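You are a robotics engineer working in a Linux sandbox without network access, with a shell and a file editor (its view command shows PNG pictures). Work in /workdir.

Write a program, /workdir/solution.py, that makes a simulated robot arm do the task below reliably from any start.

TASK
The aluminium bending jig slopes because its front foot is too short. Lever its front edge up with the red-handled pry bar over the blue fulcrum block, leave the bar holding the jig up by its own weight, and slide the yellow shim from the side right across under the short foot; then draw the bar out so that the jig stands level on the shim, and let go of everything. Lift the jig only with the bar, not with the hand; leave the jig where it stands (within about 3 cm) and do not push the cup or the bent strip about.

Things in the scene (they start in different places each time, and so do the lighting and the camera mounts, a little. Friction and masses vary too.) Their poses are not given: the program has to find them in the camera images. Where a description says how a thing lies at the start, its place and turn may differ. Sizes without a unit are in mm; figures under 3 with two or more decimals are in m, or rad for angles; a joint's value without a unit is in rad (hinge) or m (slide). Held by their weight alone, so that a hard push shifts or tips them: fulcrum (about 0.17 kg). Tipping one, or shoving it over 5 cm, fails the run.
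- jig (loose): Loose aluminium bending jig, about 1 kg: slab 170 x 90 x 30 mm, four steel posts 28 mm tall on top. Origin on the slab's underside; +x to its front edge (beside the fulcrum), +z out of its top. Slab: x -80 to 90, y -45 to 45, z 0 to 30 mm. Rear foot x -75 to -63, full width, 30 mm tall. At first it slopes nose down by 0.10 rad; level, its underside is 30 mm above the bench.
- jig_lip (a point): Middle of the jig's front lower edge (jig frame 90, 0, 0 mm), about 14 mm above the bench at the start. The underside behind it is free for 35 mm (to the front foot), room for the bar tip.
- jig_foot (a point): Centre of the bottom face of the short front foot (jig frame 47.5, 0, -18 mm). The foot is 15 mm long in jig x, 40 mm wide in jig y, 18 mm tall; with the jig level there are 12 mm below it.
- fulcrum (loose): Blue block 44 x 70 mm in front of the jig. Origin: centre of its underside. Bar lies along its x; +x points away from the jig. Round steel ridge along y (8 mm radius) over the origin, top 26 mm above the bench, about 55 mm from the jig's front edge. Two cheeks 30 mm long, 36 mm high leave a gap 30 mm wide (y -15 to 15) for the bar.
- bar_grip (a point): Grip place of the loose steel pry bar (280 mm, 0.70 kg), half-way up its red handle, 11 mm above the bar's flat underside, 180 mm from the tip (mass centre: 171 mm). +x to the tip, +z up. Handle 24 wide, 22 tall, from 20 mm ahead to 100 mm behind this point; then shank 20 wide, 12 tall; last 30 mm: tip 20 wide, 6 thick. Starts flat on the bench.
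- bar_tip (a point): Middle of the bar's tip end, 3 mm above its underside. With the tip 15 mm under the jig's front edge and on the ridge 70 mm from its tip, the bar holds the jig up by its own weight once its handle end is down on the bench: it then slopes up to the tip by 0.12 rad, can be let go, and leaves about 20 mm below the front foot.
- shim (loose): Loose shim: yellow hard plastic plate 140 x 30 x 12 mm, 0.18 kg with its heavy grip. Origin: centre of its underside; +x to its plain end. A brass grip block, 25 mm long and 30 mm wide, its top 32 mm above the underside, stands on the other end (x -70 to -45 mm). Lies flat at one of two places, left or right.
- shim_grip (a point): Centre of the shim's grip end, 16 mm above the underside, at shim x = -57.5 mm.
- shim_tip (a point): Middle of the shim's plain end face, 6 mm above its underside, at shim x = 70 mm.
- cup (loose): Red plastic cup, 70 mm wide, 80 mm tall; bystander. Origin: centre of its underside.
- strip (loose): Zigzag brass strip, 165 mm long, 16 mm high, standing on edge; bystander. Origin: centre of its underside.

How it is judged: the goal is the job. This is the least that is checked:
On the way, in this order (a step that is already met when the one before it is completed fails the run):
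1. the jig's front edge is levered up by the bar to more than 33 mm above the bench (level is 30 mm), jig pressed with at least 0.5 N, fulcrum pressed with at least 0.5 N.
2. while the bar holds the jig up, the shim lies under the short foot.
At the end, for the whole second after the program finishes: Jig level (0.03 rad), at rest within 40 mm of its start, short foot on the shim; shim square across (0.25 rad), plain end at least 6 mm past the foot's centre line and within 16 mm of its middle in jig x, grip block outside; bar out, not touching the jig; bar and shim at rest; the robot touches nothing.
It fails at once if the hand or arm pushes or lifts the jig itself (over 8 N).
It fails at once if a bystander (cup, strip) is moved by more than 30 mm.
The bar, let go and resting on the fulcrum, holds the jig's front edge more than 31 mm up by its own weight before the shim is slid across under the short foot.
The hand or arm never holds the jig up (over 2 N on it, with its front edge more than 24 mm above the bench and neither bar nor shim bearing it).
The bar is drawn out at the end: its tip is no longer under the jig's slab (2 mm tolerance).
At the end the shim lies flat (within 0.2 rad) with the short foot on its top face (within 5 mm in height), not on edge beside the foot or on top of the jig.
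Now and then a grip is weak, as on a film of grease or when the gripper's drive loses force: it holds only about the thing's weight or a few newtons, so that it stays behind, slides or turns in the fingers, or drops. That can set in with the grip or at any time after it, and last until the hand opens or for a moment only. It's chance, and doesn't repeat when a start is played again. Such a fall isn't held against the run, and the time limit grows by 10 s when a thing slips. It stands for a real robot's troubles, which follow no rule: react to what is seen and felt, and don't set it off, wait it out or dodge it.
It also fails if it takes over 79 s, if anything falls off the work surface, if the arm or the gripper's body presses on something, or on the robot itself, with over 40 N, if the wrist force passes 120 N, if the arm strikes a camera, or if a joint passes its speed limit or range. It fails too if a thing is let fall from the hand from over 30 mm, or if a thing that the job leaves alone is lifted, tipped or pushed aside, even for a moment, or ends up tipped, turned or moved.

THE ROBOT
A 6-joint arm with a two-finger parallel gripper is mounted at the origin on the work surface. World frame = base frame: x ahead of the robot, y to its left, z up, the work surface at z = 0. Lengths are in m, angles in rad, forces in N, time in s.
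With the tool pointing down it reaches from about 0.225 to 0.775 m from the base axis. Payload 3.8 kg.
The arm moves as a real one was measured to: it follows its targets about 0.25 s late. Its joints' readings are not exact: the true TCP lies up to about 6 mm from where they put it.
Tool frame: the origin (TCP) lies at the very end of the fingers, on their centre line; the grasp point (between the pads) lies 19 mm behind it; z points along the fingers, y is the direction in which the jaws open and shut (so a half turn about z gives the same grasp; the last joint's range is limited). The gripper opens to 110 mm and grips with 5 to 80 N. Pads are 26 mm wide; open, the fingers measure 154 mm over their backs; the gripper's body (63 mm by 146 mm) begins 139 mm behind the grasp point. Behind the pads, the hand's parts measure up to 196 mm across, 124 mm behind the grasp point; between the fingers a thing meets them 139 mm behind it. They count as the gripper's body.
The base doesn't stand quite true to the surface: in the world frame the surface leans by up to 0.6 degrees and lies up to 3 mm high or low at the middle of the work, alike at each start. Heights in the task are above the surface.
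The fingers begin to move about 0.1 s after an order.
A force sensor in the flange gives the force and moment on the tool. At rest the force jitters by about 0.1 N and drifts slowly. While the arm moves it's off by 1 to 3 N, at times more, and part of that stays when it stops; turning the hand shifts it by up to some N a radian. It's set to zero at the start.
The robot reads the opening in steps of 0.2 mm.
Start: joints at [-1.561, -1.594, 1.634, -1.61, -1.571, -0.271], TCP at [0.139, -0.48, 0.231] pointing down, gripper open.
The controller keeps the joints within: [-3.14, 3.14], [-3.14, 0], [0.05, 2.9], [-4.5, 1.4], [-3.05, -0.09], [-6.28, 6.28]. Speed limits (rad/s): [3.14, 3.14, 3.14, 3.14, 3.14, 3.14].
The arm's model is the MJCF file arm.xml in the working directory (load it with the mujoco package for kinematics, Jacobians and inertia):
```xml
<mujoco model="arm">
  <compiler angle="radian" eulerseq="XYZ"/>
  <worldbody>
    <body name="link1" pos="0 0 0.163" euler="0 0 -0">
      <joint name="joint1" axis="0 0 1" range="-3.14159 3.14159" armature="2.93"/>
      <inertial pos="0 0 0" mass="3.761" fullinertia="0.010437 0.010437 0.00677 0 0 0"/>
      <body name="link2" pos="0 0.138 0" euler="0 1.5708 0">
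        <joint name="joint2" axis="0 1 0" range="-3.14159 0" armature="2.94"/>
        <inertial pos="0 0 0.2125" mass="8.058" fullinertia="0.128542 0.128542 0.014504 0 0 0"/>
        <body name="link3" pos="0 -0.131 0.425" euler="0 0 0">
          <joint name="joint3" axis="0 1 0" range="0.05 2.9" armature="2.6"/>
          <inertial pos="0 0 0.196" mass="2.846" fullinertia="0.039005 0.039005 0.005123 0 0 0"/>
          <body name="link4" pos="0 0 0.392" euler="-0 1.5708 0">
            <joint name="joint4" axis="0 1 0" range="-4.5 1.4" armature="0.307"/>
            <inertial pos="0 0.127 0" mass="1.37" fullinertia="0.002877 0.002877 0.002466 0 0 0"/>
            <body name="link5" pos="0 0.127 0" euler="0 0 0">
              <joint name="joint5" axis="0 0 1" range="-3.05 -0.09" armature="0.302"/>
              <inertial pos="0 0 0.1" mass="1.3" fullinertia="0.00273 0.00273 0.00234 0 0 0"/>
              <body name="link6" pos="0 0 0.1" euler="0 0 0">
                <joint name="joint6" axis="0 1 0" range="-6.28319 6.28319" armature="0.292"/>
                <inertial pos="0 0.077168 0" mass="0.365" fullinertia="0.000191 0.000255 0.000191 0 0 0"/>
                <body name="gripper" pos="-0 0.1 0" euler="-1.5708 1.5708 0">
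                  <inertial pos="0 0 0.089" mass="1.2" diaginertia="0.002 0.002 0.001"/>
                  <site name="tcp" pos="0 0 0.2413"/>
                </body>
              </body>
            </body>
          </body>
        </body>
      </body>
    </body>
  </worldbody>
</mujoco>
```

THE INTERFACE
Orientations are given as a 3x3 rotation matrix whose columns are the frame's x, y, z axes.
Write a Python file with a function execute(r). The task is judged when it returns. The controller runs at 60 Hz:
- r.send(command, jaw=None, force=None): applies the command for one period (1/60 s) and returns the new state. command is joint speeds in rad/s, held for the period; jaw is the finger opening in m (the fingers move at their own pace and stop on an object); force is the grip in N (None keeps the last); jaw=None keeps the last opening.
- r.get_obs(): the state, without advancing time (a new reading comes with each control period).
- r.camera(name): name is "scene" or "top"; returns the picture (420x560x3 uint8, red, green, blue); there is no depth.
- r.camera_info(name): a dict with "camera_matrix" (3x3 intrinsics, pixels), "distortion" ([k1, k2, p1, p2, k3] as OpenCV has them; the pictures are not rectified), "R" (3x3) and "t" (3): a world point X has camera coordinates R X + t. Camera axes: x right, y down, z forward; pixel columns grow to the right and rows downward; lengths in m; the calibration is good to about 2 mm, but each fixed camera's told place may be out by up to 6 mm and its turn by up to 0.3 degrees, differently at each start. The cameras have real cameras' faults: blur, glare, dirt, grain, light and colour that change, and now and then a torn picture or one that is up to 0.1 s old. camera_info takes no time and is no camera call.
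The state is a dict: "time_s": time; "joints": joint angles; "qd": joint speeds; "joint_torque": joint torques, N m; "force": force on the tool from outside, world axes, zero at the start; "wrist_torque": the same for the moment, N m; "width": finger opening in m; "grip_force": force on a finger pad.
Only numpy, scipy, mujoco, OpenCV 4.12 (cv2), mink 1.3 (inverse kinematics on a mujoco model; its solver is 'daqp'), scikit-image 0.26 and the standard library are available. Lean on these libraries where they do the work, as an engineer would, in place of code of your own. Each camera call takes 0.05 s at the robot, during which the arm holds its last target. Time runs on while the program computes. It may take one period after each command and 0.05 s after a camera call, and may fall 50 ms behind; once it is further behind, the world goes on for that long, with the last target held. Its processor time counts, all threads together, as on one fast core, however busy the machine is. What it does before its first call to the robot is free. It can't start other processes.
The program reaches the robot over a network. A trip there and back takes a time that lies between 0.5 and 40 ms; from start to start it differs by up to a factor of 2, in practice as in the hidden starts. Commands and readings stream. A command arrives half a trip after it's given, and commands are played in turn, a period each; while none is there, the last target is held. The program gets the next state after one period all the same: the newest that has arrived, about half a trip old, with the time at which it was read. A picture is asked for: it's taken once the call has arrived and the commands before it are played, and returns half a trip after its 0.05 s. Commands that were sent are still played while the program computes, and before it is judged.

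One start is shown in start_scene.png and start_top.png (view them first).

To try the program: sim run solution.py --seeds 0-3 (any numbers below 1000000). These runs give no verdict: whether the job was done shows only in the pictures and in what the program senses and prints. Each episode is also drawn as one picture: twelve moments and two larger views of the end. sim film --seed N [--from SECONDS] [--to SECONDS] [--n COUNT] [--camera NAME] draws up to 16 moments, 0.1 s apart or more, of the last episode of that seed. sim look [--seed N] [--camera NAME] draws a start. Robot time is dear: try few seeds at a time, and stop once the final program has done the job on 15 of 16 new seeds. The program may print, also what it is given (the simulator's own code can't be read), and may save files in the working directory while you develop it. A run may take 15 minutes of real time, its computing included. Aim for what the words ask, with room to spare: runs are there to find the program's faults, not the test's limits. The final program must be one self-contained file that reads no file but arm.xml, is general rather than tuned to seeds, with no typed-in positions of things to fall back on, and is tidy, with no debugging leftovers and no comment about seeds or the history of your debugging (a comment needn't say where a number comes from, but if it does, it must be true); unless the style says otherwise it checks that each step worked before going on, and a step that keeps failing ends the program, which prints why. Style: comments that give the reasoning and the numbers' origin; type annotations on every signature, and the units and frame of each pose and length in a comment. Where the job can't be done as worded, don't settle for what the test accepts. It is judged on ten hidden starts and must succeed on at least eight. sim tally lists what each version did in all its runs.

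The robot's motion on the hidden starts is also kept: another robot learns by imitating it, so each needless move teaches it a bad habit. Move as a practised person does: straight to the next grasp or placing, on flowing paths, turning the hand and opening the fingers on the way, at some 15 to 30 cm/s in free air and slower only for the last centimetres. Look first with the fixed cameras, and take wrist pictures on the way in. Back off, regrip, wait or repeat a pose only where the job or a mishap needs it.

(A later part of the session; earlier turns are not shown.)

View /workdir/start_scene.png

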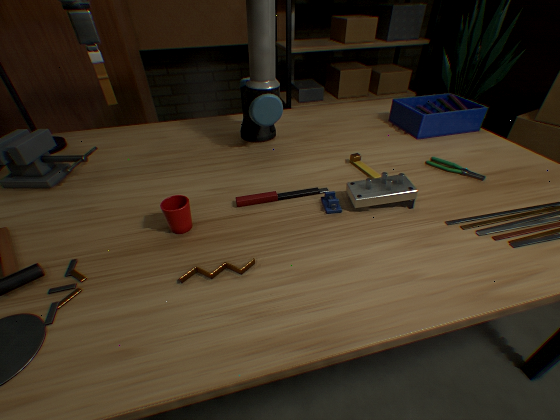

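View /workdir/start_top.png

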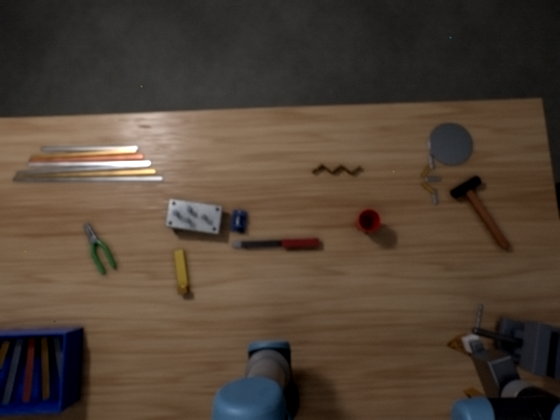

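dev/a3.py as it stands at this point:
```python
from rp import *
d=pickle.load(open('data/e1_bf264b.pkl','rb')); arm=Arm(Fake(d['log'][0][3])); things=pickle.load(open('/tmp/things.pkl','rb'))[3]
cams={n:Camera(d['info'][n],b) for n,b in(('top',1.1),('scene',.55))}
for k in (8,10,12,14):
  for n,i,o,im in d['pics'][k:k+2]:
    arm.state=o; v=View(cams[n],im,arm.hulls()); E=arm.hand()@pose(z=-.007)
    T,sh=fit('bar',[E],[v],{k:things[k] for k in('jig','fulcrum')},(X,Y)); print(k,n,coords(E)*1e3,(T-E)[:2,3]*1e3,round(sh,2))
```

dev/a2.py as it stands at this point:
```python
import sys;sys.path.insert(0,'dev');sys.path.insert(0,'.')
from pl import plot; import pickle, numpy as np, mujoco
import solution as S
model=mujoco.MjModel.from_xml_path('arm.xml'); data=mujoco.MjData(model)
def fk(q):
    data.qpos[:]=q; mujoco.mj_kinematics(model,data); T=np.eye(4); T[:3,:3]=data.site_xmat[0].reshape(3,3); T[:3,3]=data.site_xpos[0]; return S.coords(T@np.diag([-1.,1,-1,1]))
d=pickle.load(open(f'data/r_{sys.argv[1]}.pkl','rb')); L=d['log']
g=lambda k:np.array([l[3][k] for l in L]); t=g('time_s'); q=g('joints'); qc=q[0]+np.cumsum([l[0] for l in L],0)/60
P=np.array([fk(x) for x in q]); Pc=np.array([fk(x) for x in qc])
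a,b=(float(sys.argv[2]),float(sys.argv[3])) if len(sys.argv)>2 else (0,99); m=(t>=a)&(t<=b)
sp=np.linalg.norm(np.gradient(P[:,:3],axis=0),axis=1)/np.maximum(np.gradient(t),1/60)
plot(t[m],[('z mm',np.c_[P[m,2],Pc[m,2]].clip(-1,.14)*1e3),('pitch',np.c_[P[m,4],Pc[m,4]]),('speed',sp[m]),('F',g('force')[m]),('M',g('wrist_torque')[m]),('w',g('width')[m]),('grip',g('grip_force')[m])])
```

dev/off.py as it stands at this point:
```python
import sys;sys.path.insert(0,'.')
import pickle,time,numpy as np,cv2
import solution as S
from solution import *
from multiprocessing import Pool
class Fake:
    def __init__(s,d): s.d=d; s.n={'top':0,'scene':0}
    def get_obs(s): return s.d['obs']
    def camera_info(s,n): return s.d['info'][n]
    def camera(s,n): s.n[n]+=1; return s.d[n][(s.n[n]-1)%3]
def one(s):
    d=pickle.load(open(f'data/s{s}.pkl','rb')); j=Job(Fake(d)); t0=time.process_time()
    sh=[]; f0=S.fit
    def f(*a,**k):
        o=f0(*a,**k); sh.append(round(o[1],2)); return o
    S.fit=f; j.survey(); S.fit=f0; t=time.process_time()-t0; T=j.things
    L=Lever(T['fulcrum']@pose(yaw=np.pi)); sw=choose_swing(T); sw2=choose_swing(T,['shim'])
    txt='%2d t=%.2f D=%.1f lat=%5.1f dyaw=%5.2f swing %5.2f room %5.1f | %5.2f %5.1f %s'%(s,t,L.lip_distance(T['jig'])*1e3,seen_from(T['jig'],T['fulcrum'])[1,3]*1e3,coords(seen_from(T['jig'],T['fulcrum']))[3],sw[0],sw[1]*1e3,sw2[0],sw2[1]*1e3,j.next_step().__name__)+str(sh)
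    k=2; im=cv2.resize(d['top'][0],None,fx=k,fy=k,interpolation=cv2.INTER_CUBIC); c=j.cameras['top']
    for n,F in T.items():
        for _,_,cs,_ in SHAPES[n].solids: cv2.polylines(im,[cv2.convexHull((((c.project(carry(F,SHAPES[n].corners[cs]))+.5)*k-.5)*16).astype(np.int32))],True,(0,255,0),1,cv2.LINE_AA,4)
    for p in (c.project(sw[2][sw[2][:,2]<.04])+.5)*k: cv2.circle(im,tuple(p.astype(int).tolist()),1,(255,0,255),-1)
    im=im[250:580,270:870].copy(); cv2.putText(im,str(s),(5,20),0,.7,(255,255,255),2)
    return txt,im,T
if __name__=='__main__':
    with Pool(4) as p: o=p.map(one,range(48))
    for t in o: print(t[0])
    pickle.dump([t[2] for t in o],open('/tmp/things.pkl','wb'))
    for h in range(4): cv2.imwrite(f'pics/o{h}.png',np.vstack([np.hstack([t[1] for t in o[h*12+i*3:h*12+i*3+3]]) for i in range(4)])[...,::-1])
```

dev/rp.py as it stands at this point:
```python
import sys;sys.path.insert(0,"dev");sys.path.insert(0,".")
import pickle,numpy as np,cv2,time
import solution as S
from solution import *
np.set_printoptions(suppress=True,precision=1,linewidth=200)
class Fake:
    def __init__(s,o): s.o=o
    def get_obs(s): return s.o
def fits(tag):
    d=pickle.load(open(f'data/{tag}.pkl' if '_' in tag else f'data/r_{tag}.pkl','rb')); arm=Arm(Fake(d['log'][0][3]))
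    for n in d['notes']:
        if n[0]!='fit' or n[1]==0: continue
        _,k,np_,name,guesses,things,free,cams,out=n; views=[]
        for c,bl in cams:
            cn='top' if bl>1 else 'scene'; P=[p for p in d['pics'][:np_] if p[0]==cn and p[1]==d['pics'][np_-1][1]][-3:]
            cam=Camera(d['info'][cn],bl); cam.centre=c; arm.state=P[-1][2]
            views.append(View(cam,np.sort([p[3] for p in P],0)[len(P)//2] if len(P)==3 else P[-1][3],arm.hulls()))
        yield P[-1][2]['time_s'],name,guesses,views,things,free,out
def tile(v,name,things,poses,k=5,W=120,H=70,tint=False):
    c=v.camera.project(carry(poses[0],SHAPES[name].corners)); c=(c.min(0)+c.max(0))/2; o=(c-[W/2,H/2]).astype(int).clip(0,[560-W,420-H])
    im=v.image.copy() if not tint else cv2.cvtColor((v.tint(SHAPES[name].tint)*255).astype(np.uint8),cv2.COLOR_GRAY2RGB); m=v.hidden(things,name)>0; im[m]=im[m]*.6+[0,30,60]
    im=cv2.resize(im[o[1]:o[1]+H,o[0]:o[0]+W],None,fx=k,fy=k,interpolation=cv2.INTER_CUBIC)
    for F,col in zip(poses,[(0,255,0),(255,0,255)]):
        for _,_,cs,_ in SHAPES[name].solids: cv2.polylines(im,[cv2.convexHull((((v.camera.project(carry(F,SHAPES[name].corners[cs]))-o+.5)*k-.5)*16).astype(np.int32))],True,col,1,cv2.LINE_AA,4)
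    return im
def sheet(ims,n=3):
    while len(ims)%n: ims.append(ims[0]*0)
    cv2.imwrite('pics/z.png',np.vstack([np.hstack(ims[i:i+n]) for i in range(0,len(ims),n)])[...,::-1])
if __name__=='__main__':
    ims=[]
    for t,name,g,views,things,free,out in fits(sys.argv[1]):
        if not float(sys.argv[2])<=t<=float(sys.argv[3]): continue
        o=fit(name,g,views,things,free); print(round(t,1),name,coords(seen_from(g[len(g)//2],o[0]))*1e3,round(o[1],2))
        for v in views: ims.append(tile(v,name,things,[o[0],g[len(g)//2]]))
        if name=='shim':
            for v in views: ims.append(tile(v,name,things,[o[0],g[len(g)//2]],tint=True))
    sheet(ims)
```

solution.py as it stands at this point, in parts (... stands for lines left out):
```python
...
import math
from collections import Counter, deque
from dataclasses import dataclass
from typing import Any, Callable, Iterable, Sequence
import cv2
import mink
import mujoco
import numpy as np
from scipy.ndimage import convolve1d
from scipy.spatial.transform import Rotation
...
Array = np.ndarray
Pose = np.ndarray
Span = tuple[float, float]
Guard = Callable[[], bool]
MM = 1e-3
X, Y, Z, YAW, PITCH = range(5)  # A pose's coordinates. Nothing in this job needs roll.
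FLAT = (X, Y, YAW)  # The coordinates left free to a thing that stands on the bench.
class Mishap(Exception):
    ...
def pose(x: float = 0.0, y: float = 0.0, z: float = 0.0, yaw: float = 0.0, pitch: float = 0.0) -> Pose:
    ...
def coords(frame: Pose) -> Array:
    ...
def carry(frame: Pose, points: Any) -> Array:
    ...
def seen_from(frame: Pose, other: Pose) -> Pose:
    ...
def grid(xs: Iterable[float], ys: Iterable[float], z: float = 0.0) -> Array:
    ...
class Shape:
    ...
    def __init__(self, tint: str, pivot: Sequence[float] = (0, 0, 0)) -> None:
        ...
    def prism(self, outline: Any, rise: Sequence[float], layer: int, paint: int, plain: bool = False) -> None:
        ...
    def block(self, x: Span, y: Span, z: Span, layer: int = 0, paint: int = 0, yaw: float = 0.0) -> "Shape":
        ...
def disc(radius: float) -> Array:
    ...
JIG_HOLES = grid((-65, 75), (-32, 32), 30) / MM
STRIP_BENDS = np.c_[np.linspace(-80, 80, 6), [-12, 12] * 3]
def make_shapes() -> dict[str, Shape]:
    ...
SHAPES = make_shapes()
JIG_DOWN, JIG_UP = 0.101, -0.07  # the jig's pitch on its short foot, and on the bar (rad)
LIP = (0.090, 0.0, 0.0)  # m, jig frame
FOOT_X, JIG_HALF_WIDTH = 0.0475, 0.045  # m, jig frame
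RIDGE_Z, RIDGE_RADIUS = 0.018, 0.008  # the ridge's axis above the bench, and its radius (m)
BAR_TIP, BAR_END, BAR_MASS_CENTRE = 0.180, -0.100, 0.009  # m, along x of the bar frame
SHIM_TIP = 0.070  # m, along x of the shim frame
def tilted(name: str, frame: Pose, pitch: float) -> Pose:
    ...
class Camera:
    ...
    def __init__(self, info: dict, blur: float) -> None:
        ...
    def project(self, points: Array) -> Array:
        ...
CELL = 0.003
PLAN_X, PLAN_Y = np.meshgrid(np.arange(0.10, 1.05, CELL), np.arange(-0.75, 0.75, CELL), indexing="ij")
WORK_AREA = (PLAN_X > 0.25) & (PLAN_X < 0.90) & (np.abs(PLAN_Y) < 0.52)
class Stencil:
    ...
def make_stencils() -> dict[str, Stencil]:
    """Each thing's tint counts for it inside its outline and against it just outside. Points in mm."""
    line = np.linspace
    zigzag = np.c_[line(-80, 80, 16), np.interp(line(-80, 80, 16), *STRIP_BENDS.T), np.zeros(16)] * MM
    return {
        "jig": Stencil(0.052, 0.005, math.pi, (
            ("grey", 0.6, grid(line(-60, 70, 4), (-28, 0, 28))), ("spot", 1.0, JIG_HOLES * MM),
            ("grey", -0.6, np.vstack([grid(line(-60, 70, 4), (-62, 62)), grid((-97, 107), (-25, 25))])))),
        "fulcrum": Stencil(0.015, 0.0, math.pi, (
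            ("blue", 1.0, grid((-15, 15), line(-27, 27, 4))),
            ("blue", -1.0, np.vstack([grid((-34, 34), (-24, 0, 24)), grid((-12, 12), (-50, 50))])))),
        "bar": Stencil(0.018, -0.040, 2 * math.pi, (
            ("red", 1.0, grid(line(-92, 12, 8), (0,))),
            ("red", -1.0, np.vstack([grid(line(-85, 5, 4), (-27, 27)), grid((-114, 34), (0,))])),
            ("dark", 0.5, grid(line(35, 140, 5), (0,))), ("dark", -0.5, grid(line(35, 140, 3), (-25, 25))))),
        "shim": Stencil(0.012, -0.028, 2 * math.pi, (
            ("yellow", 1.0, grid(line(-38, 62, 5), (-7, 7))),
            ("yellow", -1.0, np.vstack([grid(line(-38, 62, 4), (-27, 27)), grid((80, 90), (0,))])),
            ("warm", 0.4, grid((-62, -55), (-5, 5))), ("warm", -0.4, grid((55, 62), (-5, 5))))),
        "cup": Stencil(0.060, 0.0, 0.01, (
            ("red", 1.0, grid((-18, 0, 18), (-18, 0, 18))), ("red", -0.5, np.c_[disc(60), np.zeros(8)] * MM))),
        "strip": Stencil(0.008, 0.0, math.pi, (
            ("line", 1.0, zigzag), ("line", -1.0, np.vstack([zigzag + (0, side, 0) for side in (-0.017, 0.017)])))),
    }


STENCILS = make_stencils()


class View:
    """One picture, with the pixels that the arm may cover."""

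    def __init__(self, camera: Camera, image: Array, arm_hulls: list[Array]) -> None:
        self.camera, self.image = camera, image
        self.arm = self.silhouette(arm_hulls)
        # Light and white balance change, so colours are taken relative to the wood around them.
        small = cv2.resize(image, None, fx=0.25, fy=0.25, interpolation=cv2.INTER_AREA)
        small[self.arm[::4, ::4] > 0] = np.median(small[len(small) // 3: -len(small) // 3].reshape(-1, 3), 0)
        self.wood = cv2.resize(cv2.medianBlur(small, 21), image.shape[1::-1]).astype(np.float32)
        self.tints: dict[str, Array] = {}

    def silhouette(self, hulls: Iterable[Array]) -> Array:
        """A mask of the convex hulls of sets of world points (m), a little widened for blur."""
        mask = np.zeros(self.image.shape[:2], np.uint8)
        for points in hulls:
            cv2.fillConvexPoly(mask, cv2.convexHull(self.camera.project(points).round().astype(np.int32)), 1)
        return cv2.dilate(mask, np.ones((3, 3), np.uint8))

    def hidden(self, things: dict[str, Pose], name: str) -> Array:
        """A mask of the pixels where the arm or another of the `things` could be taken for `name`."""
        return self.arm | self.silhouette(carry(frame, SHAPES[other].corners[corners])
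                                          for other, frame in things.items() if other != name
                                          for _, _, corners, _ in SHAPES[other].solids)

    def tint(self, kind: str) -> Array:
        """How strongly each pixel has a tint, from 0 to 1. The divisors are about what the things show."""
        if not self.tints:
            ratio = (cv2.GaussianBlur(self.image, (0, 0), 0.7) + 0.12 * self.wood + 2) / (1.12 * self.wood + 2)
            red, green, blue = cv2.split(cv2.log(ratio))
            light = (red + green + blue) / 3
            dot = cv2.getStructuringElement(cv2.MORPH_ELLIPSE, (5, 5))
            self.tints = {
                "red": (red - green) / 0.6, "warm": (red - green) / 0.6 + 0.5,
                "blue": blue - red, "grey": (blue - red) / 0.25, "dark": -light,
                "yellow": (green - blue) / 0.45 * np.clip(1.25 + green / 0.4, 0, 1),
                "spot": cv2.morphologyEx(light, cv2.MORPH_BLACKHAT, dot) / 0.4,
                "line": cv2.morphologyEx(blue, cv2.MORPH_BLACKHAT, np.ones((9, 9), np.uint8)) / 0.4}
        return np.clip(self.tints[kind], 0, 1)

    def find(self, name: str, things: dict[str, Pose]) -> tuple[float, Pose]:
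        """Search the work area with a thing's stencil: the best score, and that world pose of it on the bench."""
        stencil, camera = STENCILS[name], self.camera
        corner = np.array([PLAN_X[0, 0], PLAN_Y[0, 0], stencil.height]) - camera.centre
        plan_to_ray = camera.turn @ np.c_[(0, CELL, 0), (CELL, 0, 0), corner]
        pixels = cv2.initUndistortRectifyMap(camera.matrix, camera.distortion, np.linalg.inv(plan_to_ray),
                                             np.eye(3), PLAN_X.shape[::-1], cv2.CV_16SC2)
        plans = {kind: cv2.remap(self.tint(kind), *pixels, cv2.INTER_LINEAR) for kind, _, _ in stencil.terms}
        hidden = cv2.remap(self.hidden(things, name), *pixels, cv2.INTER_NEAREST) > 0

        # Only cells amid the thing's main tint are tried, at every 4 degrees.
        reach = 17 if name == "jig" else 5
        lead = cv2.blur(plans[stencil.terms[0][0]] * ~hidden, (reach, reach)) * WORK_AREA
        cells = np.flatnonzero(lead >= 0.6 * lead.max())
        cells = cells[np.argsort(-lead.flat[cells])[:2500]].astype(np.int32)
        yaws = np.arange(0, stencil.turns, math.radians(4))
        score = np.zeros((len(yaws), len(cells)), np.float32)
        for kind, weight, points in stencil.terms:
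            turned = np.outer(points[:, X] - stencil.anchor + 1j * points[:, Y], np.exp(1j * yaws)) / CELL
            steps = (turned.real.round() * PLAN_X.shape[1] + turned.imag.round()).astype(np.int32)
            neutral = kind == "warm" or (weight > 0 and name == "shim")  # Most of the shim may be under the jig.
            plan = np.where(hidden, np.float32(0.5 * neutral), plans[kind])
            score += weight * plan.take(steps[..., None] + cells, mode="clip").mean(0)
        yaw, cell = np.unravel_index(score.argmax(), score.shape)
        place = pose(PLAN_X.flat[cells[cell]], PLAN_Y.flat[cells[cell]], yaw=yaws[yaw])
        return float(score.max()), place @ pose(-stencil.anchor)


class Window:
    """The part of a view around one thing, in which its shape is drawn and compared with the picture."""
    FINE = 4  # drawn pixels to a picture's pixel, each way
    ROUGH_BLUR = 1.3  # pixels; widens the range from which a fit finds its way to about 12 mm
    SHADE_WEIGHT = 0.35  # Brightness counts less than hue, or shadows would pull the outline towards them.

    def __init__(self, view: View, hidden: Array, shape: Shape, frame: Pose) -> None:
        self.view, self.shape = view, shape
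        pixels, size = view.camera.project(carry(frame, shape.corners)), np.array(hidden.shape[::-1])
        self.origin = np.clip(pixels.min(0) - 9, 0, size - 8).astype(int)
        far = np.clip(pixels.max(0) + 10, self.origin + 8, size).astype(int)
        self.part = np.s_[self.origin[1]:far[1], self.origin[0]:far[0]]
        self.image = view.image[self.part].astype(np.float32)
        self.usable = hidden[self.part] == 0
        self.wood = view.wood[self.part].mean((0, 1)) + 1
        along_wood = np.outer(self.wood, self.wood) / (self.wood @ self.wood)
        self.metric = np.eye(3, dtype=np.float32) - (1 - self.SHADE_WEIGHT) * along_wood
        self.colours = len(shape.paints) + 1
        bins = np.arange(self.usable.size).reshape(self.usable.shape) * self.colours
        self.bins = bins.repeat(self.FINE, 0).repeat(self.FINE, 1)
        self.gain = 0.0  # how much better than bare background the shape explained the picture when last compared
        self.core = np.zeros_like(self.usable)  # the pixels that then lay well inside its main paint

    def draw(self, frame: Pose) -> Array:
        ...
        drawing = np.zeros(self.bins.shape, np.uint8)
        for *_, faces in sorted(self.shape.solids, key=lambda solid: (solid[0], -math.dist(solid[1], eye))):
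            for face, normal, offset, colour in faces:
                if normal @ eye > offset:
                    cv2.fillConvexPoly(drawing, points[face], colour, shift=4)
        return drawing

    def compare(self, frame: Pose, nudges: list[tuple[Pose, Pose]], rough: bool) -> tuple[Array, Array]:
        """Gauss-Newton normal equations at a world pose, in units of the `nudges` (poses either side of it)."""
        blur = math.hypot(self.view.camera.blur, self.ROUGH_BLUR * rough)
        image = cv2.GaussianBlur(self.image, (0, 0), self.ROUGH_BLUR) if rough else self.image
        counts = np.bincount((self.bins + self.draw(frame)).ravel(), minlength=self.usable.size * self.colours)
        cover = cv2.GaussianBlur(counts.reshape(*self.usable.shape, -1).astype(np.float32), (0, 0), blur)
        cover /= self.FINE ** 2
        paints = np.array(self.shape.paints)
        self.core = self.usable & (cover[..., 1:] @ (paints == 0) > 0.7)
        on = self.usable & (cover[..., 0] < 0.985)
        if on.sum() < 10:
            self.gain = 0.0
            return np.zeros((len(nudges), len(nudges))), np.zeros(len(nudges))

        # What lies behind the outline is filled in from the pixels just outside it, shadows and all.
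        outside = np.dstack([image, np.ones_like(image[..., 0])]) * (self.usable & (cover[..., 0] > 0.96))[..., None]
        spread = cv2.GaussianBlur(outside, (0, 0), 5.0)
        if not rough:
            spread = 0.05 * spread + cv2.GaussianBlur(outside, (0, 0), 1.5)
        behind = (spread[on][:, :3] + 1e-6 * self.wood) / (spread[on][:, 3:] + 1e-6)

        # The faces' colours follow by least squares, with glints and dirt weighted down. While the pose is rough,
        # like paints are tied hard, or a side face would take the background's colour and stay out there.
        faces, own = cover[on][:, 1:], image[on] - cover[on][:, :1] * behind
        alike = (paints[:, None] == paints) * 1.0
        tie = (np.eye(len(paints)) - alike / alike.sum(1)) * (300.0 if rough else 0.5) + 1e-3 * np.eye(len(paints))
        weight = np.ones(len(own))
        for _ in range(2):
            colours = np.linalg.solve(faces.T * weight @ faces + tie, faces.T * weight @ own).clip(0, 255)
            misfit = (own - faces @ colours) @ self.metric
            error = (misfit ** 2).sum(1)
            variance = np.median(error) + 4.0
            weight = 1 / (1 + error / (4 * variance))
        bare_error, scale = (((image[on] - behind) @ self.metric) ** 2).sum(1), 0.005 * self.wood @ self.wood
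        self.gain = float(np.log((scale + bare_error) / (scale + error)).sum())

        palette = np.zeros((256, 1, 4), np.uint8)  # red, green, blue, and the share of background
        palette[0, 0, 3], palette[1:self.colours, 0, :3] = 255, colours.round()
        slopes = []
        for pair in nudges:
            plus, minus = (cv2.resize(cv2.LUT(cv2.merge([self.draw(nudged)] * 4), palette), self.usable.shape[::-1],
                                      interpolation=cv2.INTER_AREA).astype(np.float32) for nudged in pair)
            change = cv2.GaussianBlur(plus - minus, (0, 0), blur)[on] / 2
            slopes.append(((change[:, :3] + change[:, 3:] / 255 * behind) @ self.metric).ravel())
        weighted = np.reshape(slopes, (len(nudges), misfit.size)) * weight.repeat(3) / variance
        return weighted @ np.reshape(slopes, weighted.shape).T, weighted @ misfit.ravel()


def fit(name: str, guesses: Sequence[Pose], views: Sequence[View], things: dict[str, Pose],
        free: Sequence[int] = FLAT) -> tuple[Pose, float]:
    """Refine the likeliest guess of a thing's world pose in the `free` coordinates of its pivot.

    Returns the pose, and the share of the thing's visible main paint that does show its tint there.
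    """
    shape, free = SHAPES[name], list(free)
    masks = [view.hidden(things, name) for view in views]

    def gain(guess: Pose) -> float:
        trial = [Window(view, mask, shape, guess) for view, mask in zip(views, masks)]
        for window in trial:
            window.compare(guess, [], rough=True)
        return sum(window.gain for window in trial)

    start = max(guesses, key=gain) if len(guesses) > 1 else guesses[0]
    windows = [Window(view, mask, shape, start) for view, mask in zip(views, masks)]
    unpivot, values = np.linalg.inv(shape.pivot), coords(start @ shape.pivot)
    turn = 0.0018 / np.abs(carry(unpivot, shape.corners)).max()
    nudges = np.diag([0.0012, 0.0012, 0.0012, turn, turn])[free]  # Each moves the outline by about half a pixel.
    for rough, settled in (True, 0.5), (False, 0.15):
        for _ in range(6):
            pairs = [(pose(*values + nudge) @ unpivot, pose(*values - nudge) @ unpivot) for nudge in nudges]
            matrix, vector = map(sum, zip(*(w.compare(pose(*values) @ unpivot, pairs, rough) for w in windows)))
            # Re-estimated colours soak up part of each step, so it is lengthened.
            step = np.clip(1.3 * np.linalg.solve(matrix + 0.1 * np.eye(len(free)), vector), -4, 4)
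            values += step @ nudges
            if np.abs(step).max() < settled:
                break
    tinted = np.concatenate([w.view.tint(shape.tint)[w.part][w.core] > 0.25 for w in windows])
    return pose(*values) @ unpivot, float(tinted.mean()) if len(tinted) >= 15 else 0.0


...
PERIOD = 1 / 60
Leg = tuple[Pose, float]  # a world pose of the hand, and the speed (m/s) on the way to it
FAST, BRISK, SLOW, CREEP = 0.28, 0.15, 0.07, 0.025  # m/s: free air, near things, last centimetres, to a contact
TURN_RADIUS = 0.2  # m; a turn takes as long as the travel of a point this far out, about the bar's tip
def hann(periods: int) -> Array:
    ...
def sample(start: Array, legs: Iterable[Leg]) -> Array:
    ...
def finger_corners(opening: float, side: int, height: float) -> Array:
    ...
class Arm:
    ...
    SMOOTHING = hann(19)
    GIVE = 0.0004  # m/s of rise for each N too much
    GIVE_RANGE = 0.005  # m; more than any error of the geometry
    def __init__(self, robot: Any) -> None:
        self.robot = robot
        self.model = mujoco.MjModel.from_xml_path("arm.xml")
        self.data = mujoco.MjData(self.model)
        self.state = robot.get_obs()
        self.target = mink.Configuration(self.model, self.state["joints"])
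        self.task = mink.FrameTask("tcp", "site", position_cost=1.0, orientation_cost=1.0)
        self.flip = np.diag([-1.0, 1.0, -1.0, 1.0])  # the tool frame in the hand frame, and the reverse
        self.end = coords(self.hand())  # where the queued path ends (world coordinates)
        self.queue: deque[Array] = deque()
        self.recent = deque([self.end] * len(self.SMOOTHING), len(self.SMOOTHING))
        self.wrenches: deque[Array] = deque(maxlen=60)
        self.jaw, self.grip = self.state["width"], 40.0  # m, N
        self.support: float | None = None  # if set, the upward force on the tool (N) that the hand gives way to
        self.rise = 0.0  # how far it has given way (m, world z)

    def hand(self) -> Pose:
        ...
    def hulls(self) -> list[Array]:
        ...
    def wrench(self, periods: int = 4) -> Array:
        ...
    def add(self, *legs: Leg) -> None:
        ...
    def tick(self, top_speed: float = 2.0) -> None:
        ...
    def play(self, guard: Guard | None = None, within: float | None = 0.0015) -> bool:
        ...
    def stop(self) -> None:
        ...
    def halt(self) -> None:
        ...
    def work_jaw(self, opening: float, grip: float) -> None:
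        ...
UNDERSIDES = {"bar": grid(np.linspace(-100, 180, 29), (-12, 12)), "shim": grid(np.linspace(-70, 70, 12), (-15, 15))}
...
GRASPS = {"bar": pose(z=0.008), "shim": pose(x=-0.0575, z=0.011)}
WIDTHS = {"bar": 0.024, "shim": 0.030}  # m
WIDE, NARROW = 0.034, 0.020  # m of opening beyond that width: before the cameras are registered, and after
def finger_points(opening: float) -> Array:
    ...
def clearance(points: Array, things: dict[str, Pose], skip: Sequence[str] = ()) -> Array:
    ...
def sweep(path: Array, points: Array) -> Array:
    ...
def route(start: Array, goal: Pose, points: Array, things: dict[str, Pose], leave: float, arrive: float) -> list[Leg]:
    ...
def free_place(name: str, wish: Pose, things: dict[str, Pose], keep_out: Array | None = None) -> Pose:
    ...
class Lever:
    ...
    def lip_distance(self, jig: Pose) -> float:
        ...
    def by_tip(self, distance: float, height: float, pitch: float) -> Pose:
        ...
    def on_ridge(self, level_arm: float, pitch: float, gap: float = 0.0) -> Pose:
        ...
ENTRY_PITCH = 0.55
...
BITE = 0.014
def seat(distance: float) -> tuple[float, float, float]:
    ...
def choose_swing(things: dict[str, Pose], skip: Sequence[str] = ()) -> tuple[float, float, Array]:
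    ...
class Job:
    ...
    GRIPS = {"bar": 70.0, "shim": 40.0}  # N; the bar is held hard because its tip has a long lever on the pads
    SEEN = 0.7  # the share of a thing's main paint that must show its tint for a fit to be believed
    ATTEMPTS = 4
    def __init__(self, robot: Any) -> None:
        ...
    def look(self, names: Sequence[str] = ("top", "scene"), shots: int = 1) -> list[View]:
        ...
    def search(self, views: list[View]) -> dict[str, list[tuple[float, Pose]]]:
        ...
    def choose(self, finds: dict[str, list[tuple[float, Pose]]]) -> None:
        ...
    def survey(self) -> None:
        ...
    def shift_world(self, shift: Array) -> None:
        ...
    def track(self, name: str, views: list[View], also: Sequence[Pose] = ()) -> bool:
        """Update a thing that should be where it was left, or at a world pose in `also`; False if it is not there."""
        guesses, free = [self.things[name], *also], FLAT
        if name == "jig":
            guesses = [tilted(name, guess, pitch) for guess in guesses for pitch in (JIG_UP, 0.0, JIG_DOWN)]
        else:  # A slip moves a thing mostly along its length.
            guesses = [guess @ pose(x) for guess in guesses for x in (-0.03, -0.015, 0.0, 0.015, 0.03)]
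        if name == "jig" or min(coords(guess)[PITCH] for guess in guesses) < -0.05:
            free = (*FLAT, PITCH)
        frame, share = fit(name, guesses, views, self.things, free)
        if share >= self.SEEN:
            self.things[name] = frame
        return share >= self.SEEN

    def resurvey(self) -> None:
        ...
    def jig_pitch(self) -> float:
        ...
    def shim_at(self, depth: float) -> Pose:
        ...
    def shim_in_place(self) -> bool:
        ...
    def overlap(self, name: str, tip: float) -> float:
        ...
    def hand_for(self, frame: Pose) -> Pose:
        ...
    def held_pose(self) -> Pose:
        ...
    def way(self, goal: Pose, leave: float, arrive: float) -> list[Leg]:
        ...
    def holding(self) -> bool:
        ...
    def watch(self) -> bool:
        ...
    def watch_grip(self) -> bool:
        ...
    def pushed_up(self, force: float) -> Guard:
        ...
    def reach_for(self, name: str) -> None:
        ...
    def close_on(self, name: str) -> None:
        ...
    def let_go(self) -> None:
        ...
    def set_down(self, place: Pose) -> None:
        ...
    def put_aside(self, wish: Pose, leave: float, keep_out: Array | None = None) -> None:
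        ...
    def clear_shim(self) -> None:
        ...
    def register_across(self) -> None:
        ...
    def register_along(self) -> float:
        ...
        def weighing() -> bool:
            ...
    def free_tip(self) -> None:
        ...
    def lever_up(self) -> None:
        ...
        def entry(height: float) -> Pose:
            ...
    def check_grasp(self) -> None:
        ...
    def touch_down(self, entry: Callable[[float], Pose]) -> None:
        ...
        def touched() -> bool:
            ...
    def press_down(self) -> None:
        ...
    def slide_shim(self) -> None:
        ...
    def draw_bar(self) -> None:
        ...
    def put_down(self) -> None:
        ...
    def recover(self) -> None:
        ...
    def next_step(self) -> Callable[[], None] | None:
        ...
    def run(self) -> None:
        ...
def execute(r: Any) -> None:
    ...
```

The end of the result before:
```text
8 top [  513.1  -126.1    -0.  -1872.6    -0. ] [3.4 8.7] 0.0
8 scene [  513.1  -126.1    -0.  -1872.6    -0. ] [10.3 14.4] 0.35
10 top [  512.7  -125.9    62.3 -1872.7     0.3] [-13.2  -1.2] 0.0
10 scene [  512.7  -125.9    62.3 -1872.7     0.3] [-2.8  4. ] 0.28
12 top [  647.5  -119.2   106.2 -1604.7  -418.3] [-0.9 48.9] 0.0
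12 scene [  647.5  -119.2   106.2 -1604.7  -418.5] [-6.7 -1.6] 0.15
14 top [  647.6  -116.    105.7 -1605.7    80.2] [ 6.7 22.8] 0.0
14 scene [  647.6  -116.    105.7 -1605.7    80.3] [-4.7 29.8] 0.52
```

```bash
cd /workdir; sed -i 's/np.diag(\[-1.0, 1.0, -1.0, 1.0\])/np.diag([1.0, -1.0, -1.0, 1.0])/' solution.py; sed -i 's/np.diag(\[-1.,1,-1,1\])/np.diag([1.,-1,-1,1])/' dev/a2.py; python dev/a3.py
```

```text
8 top [ 513.1 -126.1   -0.  1269.     0. ] [-0.1 -0.1] 0.0
8 scene [ 513.1 -126.1   -0.  1269.     0. ] [1.7 3.3] 0.97
10 top [ 512.7 -125.9   62.3 1268.9   -0.3] [-0.8  0.6] 0.0
10 scene [ 512.7 -125.9   62.3 1268.9   -0.3] [1.2 4.2] 0.96
12 top [ 647.5 -119.2  106.2 1536.9  418.3] [-1.3  4.3] 1.0
12 scene [ 647.5 -119.2  106.2 1536.9  418.5] [1.7 6. ] 0.92
14 top [ 647.6 -116.   105.7 1535.9  -80.2] [1.  2.3] 0.0
14 scene [ 647.6 -116.   105.7 1535.9  -80.3] [0.6 5.3] 0.93
```

```bash
cd /workdir; python - <<'E'
import pickle,numpy as np
for f,a,b in(('r_bf264b',3.4,5.2),('e1_bf264b',18.3,21.4)):
  d=pickle.load(open(f'data/{f}.pkl','rb')); y=np.array([-np.sin(1.272),np.cos(1.272),0])
  L=[(o['time_s'],o['wrist_torque']@y,o['force'][2]) for c,j,f,o in d['log'] if a<o['time_s']<b]
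  L=np.array(L[:len(L)//4*4]).reshape(-1,4,3).mean(1)
  print(' '.join('%.2f:%.3f/%.1f'%tuple(l) for l in L))
E
```

```text
3.43:-0.031/-0.6 3.50:-0.006/-0.4 3.57:0.001/-0.6 3.63:0.011/-1.1 3.70:0.011/-0.9 3.77:0.013/-0.5 3.83:0.017/-0.6 3.90:0.015/-0.5 3.97:0.012/-0.4 4.03:0.009/-0.4 4.10:0.057/-0.8 4.24:-0.034/2.1 4.38:-0.036/3.0 4.45:-0.005/1.4 4.52:0.046/-5.8 4.58:0.054/-8.1 4.65:0.040/-8.3 4.72:0.044/-8.5 4.78:0.045/-8.7 4.85:0.049/-8.7 4.92:0.050/-8.7 4.98:0.046/-8.2 5.05:0.051/-8.0 5.12:0.070/-7.8
18.34:0.003/-0.2 18.41:0.010/-0.5 18.48:0.012/-0.8 18.54:0.013/-0.6 18.61:0.005/-0.8 18.68:0.008/-0.8 18.79:0.004/-0.7 18.91:0.002/-0.6 18.98:0.006/-0.6 19.04:0.054/-1.1 19.11:0.012/-0.7 19.18:0.018/-0.7 19.24:0.016/-0.6 19.31:0.014/-0.5 19.38:0.014/-0.6 19.44:0.019/-0.4 19.51:0.023/-0.4 19.58:0.013/-0.6 19.64:0.013/-0.5 19.71:0.017/-0.4 19.77:0.014/-0.5 19.89:0.018/-0.5 20.01:0.015/-0.4 20.08:0.027/-0.7 20.14:0.059/-3.6 20.21:0.018/-7.7 20.27:0.062/-8.7 20.34:0.055/-8.7 20.41:0.052/-8.9 20.48:0.053/-7.9 20.54:0.060/-7.4 20.61:0.052/-7.9 20.68:0.054/-7.9 20.74:0.054/-7.9 20.81:0.056/-7.7 20.88:0.048/-6.6 20.94:0.048/-6.5 21.01:0.051/-7.3 21.08:0.054/-7.4 21.14:0.055/-7.3 21.21:0.052/-7.4 21.27:0.050/-7.4 21.34:0.053/-7.4
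```

```bash
cd /workdir; python - <<'E'
s=open('solution.py').read()
def rep(a,b):
    global s
    assert s.count(a)==1,(s.count(a),a)
    s=s.replace(a,b)
rep('''(green - blue) / 0.45 * np.clip(1.25 + green / 0.4, 0, 1),''','''(green - blue - 0.1) / 0.35,''')
rep('''class Window:
''','''# A fit goes through stages, which compare with: the thing's tint alone, where shadows cannot mislead; the blurred
# picture, which draws it in from about 12 mm away; the picture as it is.
TINT, ROUGH, SHARP = range(3)


class Window:
''')
rep("    ROUGH_BLUR = 1.3  # pixels; widens the range from which a fit finds its way to about 12 mm\n","    ROUGH_BLUR = 1.3  # pixels\n")
rep('''        self.usable = hidden''','''        self.tint = view.tint(shape.tint)[self.part]
        self.usable = hidden''')
rep("nudges: list[tuple[Pose, Pose]], rough: bool)","nudges: list[tuple[Pose, Pose]], stage: int)")
rep('''        blur = math.hypot(self.view.camera.blur, self.ROUGH_BLUR * rough)
        image = cv2.GaussianBlur(self.image, (0, 0), self.ROUGH_BLUR) if rough else self.image
''','''        rough = stage != SHARP
        blur = math.hypot(self.view.camera.blur, self.ROUGH_BLUR * rough)
        image = self.tint[..., None] * np.float32([0, 0, 200]) if stage == TINT else self.image
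        image = cv2.GaussianBlur(image, (0, 0), self.ROUGH_BLUR) if rough else image
''')
rep("window.compare(guess, [], rough=True)",'window.compare(guess, [], ROUGH if name == "jig" else TINT)')
rep("    for rough, settled in (True, 0.5), (False, 0.15):",'    for stage, settled in (TINT if name == "shim" else ROUGH, 0.5), (SHARP, 0.15):')
rep("pairs, rough)","pairs, stage)")
rep("w.view.tint(shape.tint)[w.part][w.core] > 0.25","w.tint[w.core] > 0.25")
rep('''        else:  # A slip moves''','''        elif name != "fulcrum":  # A slip moves''')
rep('''        if name == "jig" or min(coords(guess)[PITCH] for guess in guesses) < -0.05:
            free = (*FLAT, PITCH)
''','')
rep('''for pitch in (JIG_UP, 0.0, JIG_DOWN)]
''','''for pitch in (JIG_UP, 0.0, JIG_DOWN)]
            free = (*FLAT, PITCH)
''')
rep("[guess @ pose(x) for guess in guesses for x in","[pose(*x * guess[:2, X]) @ guess for guess in guesses for x in")
open('solution.py','w').write(s)
E
cp /tmp/things.pkl /tmp/things0.pkl; python dev/off.py | awk '{print $1,$(NF-1)}' | tr '\n' ' '; python - <<'E'
import pickle,numpy as np,solution as S
np.set_printoptions(suppress=True,precision=1,linewidth=200)
a=pickle.load(open('/tmp/things0.pkl','rb'));b=pickle.load(open('/tmp/things.pkl','rb'))
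D=np.array([S.coords(S.seen_from(x['shim'],y['shim']))*1e3 for x,y in zip(a,b)]);print(D.std(0),abs(D).max(0),abs(D).argmax(0))
E
sed -i 's/o=fit(name,g,views,things,free); print/g=g[2:3] if name=="fulcrum" and len(g)>2 else g; o=fit(name,g,views,things,free); print/' dev/rp.py; python dev/rp.py bf264b 22 27
```

View /workdir/pics/z.png

```text
0 1.0, 1 1.0, 2 1.0, 3 0.95, 4 0.97, 5 1.0, 6 0.99, 7 0.98, 8 0.92, 9 0.99, 10 0.99, 11 0.99, 12 0.98, 13 1.0, 14 1.0, 15 1.0, 16 0.99, 17 1.0, 18 0.97, 19 0.71, 20 1.0, 21 0.99, 22 0.8, 23 1.0, 24 0.95, 25 0.86, 26 1.0, 27 0.99, 28 0.99, 29 0.82, 30 1.0, 31 0.98, 32 1.0, 33 0.77, 34 0.72, 35 0.99, 36 0.99, 37 1.0, 38 0.77, 39 0.68, 40 1.0, 41 1.0, 42 1.0, 43 0.96, 44 0.99, 45 0.97, 46 1.0, 47 0.99, [ 22.5 102.    0.  182.7   0. ] [ 157.6  714.2    0.  1279.5    0. ] [24 24  0 24  0]
22.4 shim [ 2.7 -2.2  0.  50.4 -0. ] 1.0
22.9 jig [ -0.1   2.4   5.2  21.9 -76.9] 0.96
22.9 shim [32.9 -2.5  0.  48.5 -0. ] 1.0
26.6 jig [-0.5  0.   0.5 -1.2 -7.3] 0.96
26.6 fulcrum [-0.5  0.8  0.  26.2 -0. ] 0.63
26.6 shim [33.  -2.4  0.  51.3 -0. ] 1.0
26.6 bar [ 10.7  -3.6 -15.3 -75.5 108.6] 0.99
```

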